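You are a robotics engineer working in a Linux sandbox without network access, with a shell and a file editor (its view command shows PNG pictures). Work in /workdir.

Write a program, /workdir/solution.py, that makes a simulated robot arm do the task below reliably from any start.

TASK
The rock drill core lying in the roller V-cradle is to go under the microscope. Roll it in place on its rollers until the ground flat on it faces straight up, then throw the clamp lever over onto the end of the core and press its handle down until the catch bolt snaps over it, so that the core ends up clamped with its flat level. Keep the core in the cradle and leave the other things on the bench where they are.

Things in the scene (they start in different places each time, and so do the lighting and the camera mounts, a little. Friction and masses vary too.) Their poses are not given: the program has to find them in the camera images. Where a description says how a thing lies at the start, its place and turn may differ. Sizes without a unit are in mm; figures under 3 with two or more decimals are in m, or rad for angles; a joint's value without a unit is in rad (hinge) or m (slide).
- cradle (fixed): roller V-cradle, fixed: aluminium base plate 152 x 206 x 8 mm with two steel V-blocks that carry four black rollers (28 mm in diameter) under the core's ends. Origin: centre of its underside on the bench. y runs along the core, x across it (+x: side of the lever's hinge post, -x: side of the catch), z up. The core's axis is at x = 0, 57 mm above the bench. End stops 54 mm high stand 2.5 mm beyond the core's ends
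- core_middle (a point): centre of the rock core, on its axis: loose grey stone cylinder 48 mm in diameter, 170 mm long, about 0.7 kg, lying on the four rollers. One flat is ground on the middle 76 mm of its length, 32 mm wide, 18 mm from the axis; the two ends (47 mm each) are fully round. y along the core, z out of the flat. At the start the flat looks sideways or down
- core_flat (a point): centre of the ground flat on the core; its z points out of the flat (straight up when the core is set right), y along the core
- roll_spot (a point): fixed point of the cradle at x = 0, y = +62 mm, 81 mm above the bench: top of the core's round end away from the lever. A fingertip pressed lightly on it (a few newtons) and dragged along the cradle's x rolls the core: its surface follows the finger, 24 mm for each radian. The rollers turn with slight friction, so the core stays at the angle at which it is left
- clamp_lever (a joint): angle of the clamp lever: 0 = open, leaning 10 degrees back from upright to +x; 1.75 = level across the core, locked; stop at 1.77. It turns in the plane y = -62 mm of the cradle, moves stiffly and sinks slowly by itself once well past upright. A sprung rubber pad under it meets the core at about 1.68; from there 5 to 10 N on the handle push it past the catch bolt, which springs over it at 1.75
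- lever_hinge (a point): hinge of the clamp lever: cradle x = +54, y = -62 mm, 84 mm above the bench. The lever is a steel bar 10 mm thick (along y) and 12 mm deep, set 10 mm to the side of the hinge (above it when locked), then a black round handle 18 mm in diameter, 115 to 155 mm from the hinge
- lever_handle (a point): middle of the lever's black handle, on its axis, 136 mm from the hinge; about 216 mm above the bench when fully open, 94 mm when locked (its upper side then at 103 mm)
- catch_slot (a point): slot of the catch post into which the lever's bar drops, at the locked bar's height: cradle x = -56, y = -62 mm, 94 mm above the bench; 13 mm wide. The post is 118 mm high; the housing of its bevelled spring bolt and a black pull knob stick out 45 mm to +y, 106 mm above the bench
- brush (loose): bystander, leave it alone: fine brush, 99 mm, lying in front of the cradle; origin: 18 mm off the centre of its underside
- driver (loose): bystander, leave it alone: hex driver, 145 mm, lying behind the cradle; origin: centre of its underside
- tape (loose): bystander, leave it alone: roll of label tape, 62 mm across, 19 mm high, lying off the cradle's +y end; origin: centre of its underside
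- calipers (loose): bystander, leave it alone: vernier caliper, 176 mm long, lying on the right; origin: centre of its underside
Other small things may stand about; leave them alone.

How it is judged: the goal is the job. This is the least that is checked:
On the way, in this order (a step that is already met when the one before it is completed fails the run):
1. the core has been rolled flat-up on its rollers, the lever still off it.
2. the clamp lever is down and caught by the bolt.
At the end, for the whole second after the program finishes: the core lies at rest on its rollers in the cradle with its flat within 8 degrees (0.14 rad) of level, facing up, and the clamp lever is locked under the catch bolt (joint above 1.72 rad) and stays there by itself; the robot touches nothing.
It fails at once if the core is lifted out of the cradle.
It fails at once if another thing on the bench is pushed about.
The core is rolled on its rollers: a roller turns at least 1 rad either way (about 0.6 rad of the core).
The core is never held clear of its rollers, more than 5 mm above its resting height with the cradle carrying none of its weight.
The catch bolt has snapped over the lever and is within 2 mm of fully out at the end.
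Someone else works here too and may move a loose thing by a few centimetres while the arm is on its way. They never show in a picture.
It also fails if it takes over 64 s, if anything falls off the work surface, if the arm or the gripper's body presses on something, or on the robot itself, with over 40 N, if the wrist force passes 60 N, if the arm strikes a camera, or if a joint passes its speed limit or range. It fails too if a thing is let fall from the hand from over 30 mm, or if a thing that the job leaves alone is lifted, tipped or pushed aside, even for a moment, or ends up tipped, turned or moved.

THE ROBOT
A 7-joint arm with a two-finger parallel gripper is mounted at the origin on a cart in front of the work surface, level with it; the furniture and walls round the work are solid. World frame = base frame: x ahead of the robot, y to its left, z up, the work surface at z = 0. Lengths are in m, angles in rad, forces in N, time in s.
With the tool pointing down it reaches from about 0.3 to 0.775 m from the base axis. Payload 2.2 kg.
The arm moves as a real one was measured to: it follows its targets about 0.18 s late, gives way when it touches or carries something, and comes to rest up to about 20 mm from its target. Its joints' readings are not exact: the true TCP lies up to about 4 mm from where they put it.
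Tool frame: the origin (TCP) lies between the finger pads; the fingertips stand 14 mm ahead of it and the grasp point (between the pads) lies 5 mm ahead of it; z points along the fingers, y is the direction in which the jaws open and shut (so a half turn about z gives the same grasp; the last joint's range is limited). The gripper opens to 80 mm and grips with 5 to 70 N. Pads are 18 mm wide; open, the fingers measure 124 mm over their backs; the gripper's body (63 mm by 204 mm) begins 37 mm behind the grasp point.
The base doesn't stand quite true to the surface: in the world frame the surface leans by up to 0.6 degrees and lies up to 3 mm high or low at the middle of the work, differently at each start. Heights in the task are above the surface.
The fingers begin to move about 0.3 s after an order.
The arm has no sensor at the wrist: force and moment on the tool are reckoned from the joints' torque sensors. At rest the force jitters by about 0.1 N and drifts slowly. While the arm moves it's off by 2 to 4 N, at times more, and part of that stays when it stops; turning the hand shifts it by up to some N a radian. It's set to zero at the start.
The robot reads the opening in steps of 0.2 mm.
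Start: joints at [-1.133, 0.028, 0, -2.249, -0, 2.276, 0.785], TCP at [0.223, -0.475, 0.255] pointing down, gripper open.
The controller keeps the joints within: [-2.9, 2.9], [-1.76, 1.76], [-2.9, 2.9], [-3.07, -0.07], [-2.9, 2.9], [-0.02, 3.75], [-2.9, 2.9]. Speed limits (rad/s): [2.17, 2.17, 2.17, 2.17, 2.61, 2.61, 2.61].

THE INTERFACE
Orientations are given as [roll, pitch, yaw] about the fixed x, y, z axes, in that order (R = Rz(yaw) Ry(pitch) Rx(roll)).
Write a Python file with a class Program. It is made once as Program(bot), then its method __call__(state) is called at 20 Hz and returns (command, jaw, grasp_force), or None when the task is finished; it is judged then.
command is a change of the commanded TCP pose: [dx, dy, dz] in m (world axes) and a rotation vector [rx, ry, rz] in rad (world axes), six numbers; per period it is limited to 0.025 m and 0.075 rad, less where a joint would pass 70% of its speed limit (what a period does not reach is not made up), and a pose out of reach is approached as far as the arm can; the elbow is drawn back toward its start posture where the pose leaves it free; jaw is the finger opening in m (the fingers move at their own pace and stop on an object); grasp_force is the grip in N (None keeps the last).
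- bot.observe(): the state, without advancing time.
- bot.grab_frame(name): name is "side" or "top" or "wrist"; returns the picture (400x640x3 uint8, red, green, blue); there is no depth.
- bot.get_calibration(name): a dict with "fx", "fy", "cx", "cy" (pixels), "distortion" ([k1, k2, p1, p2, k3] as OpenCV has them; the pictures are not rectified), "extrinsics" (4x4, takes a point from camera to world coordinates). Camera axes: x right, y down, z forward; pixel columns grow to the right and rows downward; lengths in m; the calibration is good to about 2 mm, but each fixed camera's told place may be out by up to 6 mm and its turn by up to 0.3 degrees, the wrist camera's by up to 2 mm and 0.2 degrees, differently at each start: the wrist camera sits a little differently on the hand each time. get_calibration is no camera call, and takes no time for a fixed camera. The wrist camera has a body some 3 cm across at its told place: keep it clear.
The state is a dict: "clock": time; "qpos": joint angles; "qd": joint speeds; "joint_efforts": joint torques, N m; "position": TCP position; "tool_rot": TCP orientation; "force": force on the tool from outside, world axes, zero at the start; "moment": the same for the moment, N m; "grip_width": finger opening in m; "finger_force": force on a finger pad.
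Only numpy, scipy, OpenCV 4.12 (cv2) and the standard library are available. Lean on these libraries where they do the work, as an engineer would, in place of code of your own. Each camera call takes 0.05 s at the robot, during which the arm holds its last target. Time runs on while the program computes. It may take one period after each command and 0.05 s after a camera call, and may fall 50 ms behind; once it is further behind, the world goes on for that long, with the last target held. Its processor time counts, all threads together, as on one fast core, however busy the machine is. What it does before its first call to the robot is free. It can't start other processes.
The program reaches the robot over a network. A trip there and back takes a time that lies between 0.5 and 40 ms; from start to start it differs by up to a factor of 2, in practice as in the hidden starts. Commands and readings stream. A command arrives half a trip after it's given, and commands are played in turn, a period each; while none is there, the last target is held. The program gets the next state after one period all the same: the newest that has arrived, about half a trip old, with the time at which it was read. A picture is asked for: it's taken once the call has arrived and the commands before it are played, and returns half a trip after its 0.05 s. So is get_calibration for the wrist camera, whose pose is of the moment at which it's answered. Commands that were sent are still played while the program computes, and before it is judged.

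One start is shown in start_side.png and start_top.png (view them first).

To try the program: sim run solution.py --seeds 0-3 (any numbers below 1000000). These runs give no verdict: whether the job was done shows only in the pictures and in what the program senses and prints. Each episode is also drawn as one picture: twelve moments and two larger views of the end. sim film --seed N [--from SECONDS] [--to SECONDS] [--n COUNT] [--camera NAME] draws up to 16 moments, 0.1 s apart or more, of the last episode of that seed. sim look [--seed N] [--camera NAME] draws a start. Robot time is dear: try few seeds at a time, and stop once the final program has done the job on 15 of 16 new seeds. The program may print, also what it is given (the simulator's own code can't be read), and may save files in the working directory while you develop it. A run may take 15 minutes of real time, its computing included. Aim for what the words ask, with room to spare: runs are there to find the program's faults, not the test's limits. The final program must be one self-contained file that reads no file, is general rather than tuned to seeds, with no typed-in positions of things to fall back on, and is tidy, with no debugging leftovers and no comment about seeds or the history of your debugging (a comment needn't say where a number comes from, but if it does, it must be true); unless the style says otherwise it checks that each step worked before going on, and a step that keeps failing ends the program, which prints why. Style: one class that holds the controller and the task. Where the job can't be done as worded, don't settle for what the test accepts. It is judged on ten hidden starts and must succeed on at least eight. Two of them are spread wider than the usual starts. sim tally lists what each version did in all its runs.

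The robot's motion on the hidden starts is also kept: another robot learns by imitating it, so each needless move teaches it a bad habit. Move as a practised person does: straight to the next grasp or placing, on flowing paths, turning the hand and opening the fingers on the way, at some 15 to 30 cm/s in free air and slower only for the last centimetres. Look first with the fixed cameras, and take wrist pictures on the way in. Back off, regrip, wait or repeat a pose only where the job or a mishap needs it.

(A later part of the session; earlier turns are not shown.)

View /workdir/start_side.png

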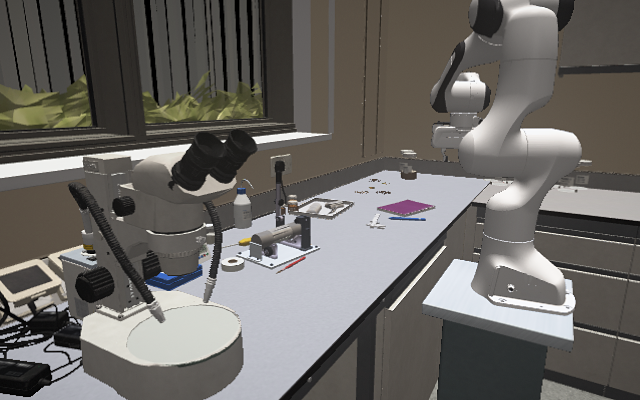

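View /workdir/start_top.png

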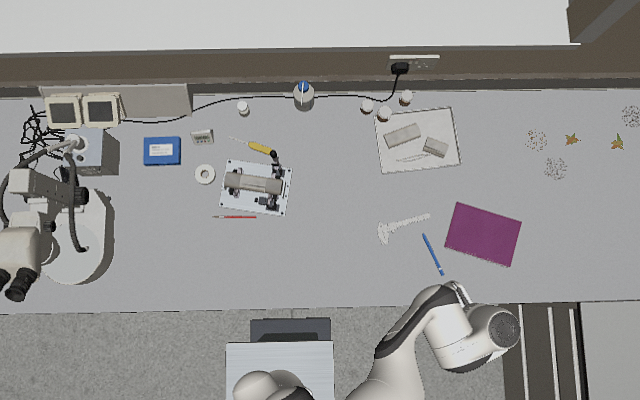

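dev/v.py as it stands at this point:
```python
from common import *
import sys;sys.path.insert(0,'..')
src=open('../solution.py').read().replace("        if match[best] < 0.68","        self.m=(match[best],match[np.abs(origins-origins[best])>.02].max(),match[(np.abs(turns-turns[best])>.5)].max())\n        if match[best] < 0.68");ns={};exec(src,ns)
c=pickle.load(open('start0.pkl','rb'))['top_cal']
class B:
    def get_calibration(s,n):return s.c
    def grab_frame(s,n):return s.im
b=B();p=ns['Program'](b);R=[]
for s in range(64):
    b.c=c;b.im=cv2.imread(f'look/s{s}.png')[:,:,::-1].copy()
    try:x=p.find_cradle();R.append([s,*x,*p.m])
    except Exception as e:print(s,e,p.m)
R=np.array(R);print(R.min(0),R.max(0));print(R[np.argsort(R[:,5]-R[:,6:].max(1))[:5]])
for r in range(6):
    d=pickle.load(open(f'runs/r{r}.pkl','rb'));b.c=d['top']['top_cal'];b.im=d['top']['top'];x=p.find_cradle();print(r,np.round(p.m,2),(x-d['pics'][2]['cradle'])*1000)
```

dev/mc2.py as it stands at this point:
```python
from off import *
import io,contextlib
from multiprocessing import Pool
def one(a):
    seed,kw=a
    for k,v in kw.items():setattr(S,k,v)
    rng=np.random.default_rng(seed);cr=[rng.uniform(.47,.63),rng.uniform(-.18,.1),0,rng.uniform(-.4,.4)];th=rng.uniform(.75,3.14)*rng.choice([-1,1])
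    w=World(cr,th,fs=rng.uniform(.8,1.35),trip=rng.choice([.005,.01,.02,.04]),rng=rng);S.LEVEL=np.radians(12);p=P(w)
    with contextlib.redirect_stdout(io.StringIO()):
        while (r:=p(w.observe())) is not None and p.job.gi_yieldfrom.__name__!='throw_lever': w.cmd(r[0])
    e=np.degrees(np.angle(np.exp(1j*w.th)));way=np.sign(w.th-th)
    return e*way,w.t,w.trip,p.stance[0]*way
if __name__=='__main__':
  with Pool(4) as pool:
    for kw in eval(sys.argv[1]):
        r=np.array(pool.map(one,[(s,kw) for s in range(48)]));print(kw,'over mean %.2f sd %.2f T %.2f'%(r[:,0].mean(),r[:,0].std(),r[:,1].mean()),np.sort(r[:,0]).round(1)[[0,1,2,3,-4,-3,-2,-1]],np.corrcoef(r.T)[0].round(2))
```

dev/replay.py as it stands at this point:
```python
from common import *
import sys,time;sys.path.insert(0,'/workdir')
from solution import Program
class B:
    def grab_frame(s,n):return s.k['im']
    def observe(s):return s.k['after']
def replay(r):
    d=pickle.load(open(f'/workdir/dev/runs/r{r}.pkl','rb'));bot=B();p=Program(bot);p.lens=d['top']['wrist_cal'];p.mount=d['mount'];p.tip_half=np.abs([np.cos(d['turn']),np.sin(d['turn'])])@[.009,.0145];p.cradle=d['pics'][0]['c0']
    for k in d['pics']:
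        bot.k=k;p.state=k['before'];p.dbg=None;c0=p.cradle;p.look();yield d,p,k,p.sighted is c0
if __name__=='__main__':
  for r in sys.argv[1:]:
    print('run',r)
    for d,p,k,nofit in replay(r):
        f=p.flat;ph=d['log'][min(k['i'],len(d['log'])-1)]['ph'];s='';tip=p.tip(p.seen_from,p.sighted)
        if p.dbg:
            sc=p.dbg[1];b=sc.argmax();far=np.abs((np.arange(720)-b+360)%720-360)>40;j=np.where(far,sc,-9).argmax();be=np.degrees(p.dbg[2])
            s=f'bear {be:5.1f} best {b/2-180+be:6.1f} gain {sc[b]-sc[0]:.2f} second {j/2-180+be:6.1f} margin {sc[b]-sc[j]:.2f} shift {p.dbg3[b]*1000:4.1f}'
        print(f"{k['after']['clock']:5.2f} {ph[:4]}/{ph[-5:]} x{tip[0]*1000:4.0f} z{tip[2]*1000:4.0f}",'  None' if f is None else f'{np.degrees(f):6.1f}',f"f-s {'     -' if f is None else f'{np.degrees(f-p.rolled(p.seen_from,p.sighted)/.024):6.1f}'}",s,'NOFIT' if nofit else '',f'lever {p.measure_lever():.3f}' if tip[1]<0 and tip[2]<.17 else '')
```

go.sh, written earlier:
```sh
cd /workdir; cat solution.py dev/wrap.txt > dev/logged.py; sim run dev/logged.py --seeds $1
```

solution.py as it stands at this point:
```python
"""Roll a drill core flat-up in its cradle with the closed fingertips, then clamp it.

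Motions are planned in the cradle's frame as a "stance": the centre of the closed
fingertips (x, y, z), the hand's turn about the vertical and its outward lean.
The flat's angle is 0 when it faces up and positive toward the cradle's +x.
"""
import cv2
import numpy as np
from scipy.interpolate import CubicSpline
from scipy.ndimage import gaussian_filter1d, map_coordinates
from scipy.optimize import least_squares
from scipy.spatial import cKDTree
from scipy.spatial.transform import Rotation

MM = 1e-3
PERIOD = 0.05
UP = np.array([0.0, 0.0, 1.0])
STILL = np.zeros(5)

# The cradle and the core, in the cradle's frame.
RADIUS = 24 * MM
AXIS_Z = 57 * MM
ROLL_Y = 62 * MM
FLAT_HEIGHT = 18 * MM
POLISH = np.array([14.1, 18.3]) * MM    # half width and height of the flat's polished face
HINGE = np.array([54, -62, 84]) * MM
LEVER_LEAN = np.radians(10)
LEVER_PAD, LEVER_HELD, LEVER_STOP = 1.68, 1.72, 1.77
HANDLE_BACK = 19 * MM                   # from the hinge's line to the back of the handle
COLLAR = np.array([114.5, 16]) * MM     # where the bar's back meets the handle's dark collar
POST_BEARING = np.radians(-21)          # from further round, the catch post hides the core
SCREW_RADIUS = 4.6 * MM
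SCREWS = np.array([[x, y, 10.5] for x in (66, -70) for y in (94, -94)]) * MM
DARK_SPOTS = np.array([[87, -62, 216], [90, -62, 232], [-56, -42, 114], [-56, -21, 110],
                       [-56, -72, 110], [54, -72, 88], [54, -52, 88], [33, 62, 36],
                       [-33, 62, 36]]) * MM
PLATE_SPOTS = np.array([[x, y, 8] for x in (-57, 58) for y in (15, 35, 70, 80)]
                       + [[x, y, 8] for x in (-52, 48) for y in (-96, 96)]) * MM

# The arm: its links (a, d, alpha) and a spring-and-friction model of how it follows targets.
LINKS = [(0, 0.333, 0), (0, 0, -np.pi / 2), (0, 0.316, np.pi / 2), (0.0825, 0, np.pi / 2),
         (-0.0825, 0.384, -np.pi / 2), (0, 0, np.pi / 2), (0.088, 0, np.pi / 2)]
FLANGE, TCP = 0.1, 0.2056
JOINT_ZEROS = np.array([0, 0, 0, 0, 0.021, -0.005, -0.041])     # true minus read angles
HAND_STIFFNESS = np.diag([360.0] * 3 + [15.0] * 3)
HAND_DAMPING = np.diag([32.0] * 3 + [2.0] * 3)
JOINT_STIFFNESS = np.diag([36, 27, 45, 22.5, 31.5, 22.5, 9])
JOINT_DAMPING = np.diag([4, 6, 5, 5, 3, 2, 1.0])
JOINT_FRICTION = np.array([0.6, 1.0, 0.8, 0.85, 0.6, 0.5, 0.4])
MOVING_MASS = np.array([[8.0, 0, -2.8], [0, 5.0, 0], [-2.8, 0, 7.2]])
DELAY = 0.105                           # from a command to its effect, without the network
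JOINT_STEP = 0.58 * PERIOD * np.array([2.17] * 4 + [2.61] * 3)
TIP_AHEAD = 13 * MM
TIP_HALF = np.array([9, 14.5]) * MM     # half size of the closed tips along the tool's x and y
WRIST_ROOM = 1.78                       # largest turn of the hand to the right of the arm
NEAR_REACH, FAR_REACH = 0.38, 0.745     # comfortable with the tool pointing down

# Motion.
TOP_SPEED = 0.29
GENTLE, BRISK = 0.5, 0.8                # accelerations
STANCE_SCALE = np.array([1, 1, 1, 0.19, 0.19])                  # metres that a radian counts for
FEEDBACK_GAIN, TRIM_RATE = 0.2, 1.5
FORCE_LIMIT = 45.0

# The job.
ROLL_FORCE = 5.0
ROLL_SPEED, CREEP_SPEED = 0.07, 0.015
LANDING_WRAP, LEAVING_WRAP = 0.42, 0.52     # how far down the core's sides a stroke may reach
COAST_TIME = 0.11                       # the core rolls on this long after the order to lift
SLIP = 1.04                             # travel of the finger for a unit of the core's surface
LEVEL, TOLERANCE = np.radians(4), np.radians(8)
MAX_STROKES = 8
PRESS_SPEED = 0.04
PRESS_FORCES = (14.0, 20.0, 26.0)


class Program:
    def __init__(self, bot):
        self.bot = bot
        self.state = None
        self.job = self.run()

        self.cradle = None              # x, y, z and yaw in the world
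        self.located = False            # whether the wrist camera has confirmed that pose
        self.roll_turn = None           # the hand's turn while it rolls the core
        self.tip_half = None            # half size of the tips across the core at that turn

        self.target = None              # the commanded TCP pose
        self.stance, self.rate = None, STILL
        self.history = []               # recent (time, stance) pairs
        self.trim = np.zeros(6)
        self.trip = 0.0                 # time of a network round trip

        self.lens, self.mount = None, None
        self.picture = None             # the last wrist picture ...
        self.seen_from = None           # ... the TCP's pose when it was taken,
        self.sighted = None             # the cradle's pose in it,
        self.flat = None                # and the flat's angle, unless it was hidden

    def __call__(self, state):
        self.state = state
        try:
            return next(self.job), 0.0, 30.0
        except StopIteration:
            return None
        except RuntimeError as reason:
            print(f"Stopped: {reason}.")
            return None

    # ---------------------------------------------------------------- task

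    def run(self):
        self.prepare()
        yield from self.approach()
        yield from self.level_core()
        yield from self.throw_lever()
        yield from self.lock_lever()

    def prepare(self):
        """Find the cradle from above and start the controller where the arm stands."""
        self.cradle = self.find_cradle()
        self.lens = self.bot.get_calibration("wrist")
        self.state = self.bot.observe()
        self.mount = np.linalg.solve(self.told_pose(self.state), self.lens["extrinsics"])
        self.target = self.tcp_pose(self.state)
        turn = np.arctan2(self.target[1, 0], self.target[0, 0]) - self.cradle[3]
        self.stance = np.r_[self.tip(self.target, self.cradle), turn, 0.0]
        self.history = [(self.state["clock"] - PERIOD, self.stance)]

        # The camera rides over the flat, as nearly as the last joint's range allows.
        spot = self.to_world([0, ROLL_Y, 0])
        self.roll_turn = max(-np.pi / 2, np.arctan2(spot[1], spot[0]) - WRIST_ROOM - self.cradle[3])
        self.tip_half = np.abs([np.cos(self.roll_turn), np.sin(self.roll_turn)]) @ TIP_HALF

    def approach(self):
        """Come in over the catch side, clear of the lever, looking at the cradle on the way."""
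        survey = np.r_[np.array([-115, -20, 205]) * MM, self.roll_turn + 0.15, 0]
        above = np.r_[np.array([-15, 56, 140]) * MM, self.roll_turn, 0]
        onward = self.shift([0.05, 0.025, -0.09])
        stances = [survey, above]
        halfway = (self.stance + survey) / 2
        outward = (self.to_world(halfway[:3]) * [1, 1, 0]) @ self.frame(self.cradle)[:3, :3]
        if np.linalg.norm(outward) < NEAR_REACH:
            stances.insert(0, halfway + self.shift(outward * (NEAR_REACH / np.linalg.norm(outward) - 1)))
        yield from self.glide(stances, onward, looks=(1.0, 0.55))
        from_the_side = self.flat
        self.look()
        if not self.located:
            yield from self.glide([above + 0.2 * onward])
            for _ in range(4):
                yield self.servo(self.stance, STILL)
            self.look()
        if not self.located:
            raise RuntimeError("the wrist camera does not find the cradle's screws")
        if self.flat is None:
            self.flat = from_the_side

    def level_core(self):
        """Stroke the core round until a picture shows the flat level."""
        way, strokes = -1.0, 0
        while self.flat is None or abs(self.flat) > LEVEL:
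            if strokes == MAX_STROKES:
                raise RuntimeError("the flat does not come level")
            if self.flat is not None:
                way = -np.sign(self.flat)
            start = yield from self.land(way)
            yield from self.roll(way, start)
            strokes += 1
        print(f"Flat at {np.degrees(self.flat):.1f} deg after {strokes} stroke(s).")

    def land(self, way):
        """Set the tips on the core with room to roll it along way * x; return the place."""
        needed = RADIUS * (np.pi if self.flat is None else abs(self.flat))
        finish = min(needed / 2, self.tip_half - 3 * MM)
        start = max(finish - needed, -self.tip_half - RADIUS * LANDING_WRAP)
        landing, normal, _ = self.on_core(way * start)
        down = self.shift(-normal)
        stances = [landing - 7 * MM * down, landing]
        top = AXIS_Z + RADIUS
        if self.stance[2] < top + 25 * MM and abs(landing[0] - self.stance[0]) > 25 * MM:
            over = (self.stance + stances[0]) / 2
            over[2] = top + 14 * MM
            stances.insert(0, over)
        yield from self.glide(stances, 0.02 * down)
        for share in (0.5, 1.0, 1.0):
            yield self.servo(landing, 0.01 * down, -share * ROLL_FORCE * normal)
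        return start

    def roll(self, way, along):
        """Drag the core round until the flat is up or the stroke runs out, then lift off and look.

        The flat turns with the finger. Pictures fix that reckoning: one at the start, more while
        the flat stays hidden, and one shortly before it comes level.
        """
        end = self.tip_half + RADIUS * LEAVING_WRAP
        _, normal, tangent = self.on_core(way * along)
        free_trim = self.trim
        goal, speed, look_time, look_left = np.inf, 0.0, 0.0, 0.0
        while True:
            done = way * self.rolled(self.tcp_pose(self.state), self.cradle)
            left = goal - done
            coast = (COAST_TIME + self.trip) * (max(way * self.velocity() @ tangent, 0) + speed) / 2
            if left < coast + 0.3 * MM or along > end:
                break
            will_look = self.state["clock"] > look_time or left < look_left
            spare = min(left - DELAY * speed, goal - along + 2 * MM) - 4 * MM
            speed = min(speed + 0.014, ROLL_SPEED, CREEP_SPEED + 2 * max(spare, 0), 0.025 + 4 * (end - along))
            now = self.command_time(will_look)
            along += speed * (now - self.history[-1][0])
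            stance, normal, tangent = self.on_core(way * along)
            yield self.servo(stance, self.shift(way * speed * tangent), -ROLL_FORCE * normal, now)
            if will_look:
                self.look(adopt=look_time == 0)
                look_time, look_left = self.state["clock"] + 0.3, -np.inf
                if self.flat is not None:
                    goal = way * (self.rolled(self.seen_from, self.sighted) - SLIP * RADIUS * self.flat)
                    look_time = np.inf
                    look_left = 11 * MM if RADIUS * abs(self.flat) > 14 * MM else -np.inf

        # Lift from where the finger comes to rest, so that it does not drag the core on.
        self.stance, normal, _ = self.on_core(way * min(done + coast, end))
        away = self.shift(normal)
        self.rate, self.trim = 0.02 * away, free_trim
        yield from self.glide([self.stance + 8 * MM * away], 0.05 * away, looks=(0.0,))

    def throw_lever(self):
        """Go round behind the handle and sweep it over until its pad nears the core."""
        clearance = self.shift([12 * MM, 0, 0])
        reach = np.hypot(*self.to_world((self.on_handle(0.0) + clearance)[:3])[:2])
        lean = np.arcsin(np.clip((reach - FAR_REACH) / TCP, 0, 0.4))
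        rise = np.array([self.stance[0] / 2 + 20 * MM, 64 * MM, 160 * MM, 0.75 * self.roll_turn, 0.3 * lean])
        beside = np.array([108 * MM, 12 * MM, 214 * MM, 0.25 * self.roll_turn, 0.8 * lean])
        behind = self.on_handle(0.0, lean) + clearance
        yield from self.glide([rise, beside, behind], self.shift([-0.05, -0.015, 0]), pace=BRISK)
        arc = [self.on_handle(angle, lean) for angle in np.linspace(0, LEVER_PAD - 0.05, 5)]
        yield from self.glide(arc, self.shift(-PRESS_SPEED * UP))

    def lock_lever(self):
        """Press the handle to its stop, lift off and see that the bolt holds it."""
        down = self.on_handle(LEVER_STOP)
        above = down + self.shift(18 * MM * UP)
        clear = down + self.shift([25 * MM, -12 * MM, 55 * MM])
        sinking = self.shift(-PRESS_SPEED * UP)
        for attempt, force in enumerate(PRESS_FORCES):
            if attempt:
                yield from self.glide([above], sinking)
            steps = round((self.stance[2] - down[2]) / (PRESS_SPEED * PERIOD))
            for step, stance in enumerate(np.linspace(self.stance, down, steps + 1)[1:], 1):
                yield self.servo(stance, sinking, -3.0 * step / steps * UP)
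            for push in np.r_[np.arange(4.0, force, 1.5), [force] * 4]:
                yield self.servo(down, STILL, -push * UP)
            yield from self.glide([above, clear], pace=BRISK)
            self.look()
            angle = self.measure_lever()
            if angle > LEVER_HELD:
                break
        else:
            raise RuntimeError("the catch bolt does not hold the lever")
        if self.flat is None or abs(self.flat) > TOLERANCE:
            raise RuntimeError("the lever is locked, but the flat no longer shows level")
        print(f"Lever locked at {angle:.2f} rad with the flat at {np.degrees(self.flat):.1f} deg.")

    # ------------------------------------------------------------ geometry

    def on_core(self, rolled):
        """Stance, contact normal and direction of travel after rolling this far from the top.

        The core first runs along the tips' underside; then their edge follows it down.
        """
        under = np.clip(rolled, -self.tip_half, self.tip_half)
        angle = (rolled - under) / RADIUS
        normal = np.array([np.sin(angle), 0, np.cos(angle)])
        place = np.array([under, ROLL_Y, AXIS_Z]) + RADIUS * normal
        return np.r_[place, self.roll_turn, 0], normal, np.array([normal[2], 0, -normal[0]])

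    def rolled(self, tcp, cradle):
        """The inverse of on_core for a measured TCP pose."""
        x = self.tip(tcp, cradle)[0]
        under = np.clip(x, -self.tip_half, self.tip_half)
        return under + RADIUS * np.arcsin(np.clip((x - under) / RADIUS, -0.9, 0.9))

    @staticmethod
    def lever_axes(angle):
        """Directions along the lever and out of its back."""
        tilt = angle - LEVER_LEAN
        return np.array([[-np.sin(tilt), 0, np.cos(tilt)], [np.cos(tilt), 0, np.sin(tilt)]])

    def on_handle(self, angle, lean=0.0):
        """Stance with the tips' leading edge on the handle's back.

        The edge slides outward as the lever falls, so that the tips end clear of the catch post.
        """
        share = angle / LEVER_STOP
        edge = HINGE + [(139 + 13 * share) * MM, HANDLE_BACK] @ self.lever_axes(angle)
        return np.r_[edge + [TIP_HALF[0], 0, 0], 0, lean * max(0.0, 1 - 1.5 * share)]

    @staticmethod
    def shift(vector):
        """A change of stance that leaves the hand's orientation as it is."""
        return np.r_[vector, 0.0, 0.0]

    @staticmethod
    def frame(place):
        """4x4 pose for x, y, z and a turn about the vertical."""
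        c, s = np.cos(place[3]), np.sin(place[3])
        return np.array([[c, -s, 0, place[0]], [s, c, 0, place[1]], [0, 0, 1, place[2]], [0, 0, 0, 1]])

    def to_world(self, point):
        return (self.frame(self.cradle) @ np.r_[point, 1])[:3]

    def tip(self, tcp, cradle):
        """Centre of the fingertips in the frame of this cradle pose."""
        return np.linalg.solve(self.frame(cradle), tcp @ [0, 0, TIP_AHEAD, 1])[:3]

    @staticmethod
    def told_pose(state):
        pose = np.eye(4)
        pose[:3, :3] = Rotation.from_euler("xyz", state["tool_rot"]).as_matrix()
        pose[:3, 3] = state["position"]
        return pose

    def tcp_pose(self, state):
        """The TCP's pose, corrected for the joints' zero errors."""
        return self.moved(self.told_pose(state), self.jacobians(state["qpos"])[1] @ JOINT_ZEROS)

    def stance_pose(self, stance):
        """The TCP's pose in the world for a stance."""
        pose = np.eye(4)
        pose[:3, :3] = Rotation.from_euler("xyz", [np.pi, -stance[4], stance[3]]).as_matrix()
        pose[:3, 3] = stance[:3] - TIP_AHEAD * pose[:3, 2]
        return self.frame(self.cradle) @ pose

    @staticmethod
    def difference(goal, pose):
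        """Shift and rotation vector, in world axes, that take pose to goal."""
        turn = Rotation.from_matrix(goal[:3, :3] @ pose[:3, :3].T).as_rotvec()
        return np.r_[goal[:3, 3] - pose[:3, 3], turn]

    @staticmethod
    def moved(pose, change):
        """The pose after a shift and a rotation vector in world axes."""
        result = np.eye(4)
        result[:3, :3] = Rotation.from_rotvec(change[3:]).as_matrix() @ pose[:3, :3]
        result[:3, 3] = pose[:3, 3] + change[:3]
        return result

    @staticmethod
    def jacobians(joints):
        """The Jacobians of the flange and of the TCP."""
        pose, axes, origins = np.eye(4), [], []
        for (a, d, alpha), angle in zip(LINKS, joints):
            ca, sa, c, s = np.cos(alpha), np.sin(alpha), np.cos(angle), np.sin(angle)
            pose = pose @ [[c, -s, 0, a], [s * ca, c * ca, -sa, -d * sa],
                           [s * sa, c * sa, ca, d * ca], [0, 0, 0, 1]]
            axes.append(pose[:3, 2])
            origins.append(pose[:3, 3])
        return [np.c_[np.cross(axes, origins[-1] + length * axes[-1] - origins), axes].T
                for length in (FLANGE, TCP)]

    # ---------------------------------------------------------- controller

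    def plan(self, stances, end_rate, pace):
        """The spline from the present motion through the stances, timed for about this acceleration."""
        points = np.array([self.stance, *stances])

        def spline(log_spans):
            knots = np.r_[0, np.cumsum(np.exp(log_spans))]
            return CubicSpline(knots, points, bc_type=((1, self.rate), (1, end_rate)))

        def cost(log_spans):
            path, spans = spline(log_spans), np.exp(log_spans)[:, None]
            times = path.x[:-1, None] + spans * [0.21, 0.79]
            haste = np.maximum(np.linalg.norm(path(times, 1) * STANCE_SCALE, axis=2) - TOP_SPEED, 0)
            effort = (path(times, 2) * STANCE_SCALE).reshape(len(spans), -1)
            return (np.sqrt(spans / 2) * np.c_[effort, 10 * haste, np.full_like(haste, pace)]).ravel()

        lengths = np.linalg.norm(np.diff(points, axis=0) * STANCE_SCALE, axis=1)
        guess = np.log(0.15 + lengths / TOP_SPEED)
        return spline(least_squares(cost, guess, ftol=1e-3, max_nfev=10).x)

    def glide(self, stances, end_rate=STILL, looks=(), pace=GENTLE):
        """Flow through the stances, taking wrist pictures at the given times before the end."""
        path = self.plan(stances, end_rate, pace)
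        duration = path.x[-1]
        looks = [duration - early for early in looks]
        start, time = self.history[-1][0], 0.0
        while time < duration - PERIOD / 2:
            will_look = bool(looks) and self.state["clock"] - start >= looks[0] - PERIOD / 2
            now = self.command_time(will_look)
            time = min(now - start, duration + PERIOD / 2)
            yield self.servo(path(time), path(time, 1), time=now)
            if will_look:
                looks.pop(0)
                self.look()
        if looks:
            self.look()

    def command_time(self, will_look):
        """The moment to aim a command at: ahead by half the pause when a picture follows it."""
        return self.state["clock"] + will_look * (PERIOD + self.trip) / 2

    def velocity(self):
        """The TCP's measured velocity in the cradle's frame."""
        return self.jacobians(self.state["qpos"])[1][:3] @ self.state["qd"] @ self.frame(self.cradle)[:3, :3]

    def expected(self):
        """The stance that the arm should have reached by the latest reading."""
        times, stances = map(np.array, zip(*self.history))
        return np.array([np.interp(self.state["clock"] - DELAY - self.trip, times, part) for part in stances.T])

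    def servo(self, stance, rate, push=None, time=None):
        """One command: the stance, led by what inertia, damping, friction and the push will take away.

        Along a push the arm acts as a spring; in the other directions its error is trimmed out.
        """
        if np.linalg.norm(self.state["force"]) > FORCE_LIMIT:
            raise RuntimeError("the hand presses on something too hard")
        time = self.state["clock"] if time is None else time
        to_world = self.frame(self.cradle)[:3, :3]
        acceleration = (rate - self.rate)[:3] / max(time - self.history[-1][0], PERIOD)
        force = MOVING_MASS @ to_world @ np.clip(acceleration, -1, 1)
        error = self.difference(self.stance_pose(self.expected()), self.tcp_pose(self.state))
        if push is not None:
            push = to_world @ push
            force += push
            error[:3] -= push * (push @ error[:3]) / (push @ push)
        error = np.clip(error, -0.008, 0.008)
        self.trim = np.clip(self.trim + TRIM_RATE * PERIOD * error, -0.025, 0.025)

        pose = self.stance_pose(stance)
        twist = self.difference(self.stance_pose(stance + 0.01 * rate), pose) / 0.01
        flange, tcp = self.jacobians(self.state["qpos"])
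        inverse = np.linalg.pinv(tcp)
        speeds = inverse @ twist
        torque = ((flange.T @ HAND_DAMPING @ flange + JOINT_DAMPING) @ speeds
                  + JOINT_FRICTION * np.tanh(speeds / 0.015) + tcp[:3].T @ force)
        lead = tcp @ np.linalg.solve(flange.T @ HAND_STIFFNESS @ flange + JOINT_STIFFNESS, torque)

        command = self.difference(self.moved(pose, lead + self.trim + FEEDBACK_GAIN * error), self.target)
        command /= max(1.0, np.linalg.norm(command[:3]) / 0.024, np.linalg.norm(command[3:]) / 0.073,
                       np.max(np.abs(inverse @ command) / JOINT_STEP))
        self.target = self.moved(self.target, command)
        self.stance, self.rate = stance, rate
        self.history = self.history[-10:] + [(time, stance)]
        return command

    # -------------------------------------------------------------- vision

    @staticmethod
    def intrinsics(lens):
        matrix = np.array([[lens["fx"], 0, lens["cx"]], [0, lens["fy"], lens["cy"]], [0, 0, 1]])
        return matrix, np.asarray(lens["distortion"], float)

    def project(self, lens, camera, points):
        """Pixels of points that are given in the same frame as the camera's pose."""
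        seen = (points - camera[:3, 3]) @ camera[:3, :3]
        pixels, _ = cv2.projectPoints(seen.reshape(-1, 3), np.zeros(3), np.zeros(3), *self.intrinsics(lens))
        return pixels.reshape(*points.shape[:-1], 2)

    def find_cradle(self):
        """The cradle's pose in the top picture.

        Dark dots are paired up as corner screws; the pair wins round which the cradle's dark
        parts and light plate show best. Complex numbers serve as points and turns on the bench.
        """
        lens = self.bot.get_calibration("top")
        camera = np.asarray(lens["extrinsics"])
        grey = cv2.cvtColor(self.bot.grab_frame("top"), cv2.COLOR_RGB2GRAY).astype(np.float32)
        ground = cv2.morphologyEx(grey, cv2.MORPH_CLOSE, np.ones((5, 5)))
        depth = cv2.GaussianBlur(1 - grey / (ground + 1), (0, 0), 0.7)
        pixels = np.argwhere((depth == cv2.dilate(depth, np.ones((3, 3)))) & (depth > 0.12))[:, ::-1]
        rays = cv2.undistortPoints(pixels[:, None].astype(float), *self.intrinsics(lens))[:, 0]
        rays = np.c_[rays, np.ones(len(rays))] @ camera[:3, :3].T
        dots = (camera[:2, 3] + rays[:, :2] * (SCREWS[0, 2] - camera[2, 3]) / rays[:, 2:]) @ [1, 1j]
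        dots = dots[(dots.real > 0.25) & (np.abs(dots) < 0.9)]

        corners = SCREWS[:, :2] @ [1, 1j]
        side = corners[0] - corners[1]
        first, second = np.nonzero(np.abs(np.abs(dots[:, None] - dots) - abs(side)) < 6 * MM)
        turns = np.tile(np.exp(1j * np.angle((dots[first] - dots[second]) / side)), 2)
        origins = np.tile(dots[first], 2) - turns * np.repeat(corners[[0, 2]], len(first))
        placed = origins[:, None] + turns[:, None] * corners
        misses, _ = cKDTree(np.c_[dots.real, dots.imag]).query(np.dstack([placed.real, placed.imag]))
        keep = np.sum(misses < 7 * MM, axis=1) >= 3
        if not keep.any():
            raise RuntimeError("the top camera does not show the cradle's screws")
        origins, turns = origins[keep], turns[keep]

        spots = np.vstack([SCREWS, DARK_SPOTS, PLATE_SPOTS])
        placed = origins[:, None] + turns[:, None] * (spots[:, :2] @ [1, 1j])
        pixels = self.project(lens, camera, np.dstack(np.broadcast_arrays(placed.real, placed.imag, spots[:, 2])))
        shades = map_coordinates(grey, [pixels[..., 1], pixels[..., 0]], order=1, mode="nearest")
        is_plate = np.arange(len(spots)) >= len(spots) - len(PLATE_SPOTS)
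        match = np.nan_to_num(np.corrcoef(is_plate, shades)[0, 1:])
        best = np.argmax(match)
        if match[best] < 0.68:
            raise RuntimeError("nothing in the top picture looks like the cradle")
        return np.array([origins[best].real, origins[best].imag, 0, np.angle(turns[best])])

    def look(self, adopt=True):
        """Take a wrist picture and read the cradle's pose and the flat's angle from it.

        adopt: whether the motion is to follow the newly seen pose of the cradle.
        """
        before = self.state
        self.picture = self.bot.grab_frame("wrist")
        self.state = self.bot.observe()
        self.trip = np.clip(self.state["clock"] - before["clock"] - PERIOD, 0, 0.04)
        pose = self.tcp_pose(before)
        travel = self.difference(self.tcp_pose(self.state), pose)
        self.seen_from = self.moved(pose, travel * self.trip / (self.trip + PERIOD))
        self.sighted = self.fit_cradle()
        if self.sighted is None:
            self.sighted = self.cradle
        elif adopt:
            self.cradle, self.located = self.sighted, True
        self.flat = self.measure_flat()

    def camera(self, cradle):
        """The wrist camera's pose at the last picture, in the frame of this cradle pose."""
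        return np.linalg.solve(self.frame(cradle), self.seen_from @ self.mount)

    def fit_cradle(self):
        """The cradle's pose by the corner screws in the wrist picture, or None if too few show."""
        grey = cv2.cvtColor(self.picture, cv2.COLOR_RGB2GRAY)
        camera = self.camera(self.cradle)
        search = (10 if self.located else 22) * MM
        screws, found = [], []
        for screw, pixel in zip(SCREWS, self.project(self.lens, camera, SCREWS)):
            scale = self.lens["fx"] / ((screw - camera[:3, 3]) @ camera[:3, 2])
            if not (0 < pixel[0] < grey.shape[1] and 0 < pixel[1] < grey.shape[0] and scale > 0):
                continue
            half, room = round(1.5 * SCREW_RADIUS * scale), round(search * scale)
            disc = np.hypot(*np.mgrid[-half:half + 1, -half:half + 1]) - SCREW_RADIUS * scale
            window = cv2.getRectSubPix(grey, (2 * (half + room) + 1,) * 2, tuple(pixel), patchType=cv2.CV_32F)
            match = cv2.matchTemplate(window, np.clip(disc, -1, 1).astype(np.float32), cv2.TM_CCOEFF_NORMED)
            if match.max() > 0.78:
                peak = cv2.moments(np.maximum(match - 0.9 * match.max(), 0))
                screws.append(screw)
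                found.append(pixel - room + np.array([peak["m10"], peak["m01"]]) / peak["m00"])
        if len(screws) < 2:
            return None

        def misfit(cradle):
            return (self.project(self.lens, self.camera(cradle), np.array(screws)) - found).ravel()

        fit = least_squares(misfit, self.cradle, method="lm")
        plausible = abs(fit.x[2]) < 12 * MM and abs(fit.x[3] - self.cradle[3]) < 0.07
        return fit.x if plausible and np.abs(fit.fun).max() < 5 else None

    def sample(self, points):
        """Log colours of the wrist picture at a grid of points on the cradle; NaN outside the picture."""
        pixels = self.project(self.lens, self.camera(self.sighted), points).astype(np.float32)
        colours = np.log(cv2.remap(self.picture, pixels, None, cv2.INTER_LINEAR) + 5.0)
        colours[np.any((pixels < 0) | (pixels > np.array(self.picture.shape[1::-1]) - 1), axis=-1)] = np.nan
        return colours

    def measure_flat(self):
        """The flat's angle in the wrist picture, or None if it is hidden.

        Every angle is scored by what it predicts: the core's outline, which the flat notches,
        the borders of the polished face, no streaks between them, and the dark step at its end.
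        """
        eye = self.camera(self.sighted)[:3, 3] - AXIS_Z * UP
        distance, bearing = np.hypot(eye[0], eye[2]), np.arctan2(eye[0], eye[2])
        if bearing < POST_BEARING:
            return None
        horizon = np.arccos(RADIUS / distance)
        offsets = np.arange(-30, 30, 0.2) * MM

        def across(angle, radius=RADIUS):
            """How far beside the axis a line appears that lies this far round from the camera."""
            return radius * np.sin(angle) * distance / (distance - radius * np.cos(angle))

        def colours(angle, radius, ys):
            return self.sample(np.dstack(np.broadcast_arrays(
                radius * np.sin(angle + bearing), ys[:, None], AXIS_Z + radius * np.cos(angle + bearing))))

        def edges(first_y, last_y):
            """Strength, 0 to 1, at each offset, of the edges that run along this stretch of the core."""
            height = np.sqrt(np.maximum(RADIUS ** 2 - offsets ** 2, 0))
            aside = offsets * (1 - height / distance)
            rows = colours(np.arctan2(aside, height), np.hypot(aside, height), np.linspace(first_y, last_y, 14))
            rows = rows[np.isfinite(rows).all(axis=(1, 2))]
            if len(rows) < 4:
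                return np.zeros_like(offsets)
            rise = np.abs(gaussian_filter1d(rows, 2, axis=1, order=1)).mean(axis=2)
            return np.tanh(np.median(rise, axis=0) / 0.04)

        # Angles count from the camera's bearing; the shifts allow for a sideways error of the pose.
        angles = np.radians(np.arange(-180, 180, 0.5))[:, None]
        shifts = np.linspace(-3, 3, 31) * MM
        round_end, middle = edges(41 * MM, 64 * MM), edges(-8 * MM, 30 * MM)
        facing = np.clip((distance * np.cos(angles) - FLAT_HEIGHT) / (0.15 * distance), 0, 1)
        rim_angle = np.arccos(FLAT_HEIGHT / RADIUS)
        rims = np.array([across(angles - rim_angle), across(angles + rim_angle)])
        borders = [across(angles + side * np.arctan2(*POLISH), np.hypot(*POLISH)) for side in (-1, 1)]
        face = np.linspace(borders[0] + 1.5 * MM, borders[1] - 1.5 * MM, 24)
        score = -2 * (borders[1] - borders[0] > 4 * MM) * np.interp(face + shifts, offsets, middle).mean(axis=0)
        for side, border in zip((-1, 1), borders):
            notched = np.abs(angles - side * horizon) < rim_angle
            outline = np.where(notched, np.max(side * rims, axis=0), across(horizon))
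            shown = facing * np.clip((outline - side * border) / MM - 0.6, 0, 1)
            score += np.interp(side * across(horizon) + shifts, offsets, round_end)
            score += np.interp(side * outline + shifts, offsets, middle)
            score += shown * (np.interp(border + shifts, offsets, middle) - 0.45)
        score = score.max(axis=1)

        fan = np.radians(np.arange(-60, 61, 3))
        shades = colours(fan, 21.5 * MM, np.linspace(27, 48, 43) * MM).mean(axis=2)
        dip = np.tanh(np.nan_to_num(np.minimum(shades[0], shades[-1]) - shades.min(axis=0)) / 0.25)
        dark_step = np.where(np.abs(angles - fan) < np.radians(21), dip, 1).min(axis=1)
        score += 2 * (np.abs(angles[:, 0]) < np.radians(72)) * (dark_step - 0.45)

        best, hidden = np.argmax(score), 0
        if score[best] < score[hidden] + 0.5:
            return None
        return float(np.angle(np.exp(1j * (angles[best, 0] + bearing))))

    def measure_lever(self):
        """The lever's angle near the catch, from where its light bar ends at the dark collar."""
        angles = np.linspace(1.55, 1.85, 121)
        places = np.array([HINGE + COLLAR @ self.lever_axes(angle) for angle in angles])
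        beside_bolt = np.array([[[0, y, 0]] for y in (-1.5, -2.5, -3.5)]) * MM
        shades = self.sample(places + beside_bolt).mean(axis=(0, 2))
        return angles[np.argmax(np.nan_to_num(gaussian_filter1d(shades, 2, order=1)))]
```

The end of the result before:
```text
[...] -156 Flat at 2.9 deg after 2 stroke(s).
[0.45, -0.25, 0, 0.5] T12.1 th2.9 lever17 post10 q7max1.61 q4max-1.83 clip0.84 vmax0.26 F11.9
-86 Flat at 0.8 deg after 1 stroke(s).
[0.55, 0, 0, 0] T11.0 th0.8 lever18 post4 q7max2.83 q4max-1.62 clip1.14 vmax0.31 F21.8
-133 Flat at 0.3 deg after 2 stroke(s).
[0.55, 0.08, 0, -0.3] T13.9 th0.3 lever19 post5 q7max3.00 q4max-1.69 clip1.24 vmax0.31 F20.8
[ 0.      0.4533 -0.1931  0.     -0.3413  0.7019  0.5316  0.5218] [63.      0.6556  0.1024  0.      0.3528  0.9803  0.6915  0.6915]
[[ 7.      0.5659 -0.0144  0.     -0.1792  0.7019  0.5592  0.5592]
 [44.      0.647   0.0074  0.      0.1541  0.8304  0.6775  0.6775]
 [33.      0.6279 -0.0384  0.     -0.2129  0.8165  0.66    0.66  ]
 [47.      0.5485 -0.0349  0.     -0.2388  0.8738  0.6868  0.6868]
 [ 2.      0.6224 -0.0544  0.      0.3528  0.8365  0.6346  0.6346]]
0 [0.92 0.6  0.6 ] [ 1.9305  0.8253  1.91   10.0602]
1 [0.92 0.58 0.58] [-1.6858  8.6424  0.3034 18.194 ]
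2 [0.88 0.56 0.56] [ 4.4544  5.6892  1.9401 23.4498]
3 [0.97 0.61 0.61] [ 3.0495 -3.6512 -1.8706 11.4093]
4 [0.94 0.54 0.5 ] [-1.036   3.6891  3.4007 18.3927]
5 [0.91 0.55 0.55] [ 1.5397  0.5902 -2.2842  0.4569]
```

```bash
cd /workdir; python - <<'E'
s=open('solution.py').read()
def rep(a,b):
    global s
    assert a in s,a
    s=s.replace(a,b)
rep('''                       [-33, 62, 36]]) * MM
PLATE_SPOTS = np.array([[x, y, 8] for x in (-57, 58) for y in (15, 35, 70, 80)]
                       + [[x, y, 8] for x in (-52, 48) for y in (-96, 96)]) * MM''','''                       [-33, 62, 36], [-56, -50, 114], [-56, -35, 114], [85, -62, 204],
                       [33, -62, 36], [-33, -62, 36]]) * MM
PLATE_SPOTS = np.array([[x, y, 8] for x in (-66, -55, 62) for y in (5, 20, 35, 70, 80)]
                       + [[x, y, 8] for x in (-54, -42, 38, 50) for y in (-96, 96)]) * MM''')
rep("origins, turns = origins[keep], turns[keep]","origins, turns, misses = origins[keep], turns[keep], misses[keep]")
rep('''shades)[0, 1:])
''','''shades)[0, 1:])
        match -= 0.4 * np.mean(np.minimum(misses / (7 * MM), 1) ** 2, axis=1)
''')
rep("match[best] < 0.68","match[best] < 0.55")
rep("error = np.clip(error, -0.008, 0.008)","error = np.clip(error, -ERROR_LIMIT, ERROR_LIMIT)")
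rep("error, -0.025, 0.025)","error, -3 * ERROR_LIMIT, 3 * ERROR_LIMIT)")
rep("FORCE_LIMIT = 45.0","ERROR_LIMIT = np.array([0.012] * 3 + [0.025] * 3)\nFORCE_LIMIT = 45.0")
open('solution.py','w').write(s)
E
cd dev; sed -i 's/0\.68/0.55/g' v.py; python v.py;  OMP_NUM_THREADS=1 python mc2.py "[{}]"; sh go.sh 100-103; python replay.py 6 7 8 9 | cut -c1-70
```

```text
[ 0.      0.4533 -0.1931  0.     -0.3413  0.7129  0.3248  0.3248] [63.      0.6556  0.103   0.      0.3528  0.9722  0.628   0.628 ]
[[24.      0.5891  0.0583  0.      0.2881  0.885   0.628   0.628 ]
 [13.      0.5756 -0.1931  0.      0.3293  0.7628  0.4742  0.4164]
 [48.      0.5568  0.0385  0.     -0.0314  0.8946  0.5863  0.5863]
 [56.      0.592  -0.049   0.      0.1848  0.7483  0.4399  0.4399]
 [18.      0.5382 -0.0458  0.     -0.278   0.8079  0.4962  0.349 ]]
0 [0.91 0.39 0.39] [ 2.4854 -2.4555  1.91   12.1087]
1 [0.92 0.45 0.45] [-1.6858  8.6424  0.3034 18.194 ]
2 [0.9  0.49 0.49] [ 4.4544  5.6892  1.9401 23.4498]
3 [0.96 0.45 0.45] [ 4.4043 -2.1241 -1.8706  2.0795]
4 [0.91 0.3  0.3 ] [ 0.011   6.6187  3.4007 12.7606]
5 [0.93 0.48 0.48] [ 1.5397  0.5902 -2.2842  0.4569]
{} over mean 0.57 sd 2.14 T 5.96 [-3.3 -2.6 -2.1 -1.8  2.4  3.4  5.7 10.4] [ 1.    0.01 -0.24  0.44]
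seed 100: ran (12.43 s)
  peaks (forces smoothed over 0.04 s; joint_speed as a share of its limit): {'wrist_N': 16.6, 'joint_speed': 0.51}
  printed:
    Flat at -3.1 deg after 1 stroke(s).
    Lever locked at 1.77 rad with the flat at -2.7 deg.
    saved 7
seed 101: ran (14.3 s)
  peaks (forces smoothed over 0.04 s; joint_speed as a share of its limit): {'wrist_N': 16.36, 'joint_speed': 0.53}
  printed:
    Flat at -0.7 deg after 2 stroke(s).
    Lever locked at 1.74 rad with the flat at 0.6 deg.
    saved 8
seed 102: ran (14.82 s)
  peaks (forces smoothed over 0.04 s; joint_speed as a share of its limit): {'wrist_N': 19.28, 'joint_speed': 0.52}
  printed:
    Flat at -2.5 deg after 2 stroke(s).
    Stopped: the lever is locked, but the flat no longer shows level.
    saved 9
seed 103: ran (14.03 s)
  peaks (forces smoothed over 0.04 s; joint_speed as a share of its limit): {'wrist_N': 14.82, 'joint_speed': 0.52}
  printed:
    Flat at -1.0 deg after 2 stroke(s).
    Stopped: the lever is locked, but the flat no longer shows level.
    saved 6
seed 100 drawn, picture: /workdir/pics/film_12_100.png
seed 101 drawn, picture: /workdir/pics/film_12_101.png
seed 102 drawn, picture: /workdir/pics/film_12_102.png
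seed 103 drawn, picture: /workdir/pics/film_12_103.png
4 run
run 6
 2.26 appr/glide x-160 z 224   None f-s      -   
 2.72 appr/glide x -88 z 191   None f-s      -   
 3.27 leve/glide x -17 z 141   None f-s      -   
 4.32 leve//roll x  28 z  78   None f-s      -   
 4.78 leve//roll x   5 z  81   99.8 f-s   88.6   
 5.53 leve/glide x -30 z  78   13.6 f-s   89.6   
 6.62 leve//roll x   4 z  81   16.5 f-s    6.5   
 7.23 thro/glide x  -4 z  85   -1.0 f-s    8.4   
12.73 / x -70 z 155   None f-s      -   lever 1.753
run 7
 2.46 appr/glide x-136 z 220   74.1 f-s  176.7   
 2.92 appr/glide x -91 z 194   72.2 f-s  174.9   
 3.47 leve/glide x -19 z 141   69.5 f-s  115.0   
 4.38 leve//roll x  19 z  80   77.7 f-s   33.1   
 5.03 leve//roll x  -7 z  80   18.6 f-s   34.5   
 5.63 thro/glide x -16 z  84   -3.6 f-s   33.6   
11.13 / x -70 z 156   -2.7 f-s  100.0   lever 1.770
run 8
 1.81 appr/glide x-152 z 224   None f-s      -   
 2.27 appr/glide x -88 z 190   None f-s      -   
 2.82 leve/glide x -19 z 141   None f-s      -   
 3.88 leve//roll x  28 z  76   None f-s      -   
 4.33 leve//roll x   4 z  80   None f-s      -   
 4.78 leve/glide x -27 z  76   72.0 f-s  138.2   
 4.98 leve/glide x -29 z  75   71.3 f-s  144.5   
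 6.24 leve//roll x  20 z  80   75.4 f-s   28.4   
 6.89 leve//roll x  -4 z  81   19.3 f-s   29.7   
 7.50 thro/glide x -13 z  84   -0.7 f-s   30.6   
13.00 / x -69 z 157    0.7 f-s   99.4   lever 1.740
run 9
 2.38 appr/glide x-126 z 219   None f-s      -   
 2.83 appr/glide x -85 z 187   None f-s      -   
 3.39 leve/glide x -19 z 141   None f-s      -   
 4.45 leve//roll x  30 z  77   None f-s      -  NOFIT 
 4.91 leve//roll x   8 z  82   None f-s      -   
 5.32 leve//roll x -27 z  79   70.8 f-s  135.1   
 5.62 leve/glide x -33 z  77   70.7 f-s  152.8  NOFIT 
 6.84 leve//roll x  18 z  82   74.3 f-s   30.9   
 7.50 leve//roll x  -7 z  82   16.9 f-s   32.6   
 8.12 thro/glide x -15 z  86   -2.5 f-s   33.3   
13.53 / x -71 z 156   None f-s      -   lever 1.763
```

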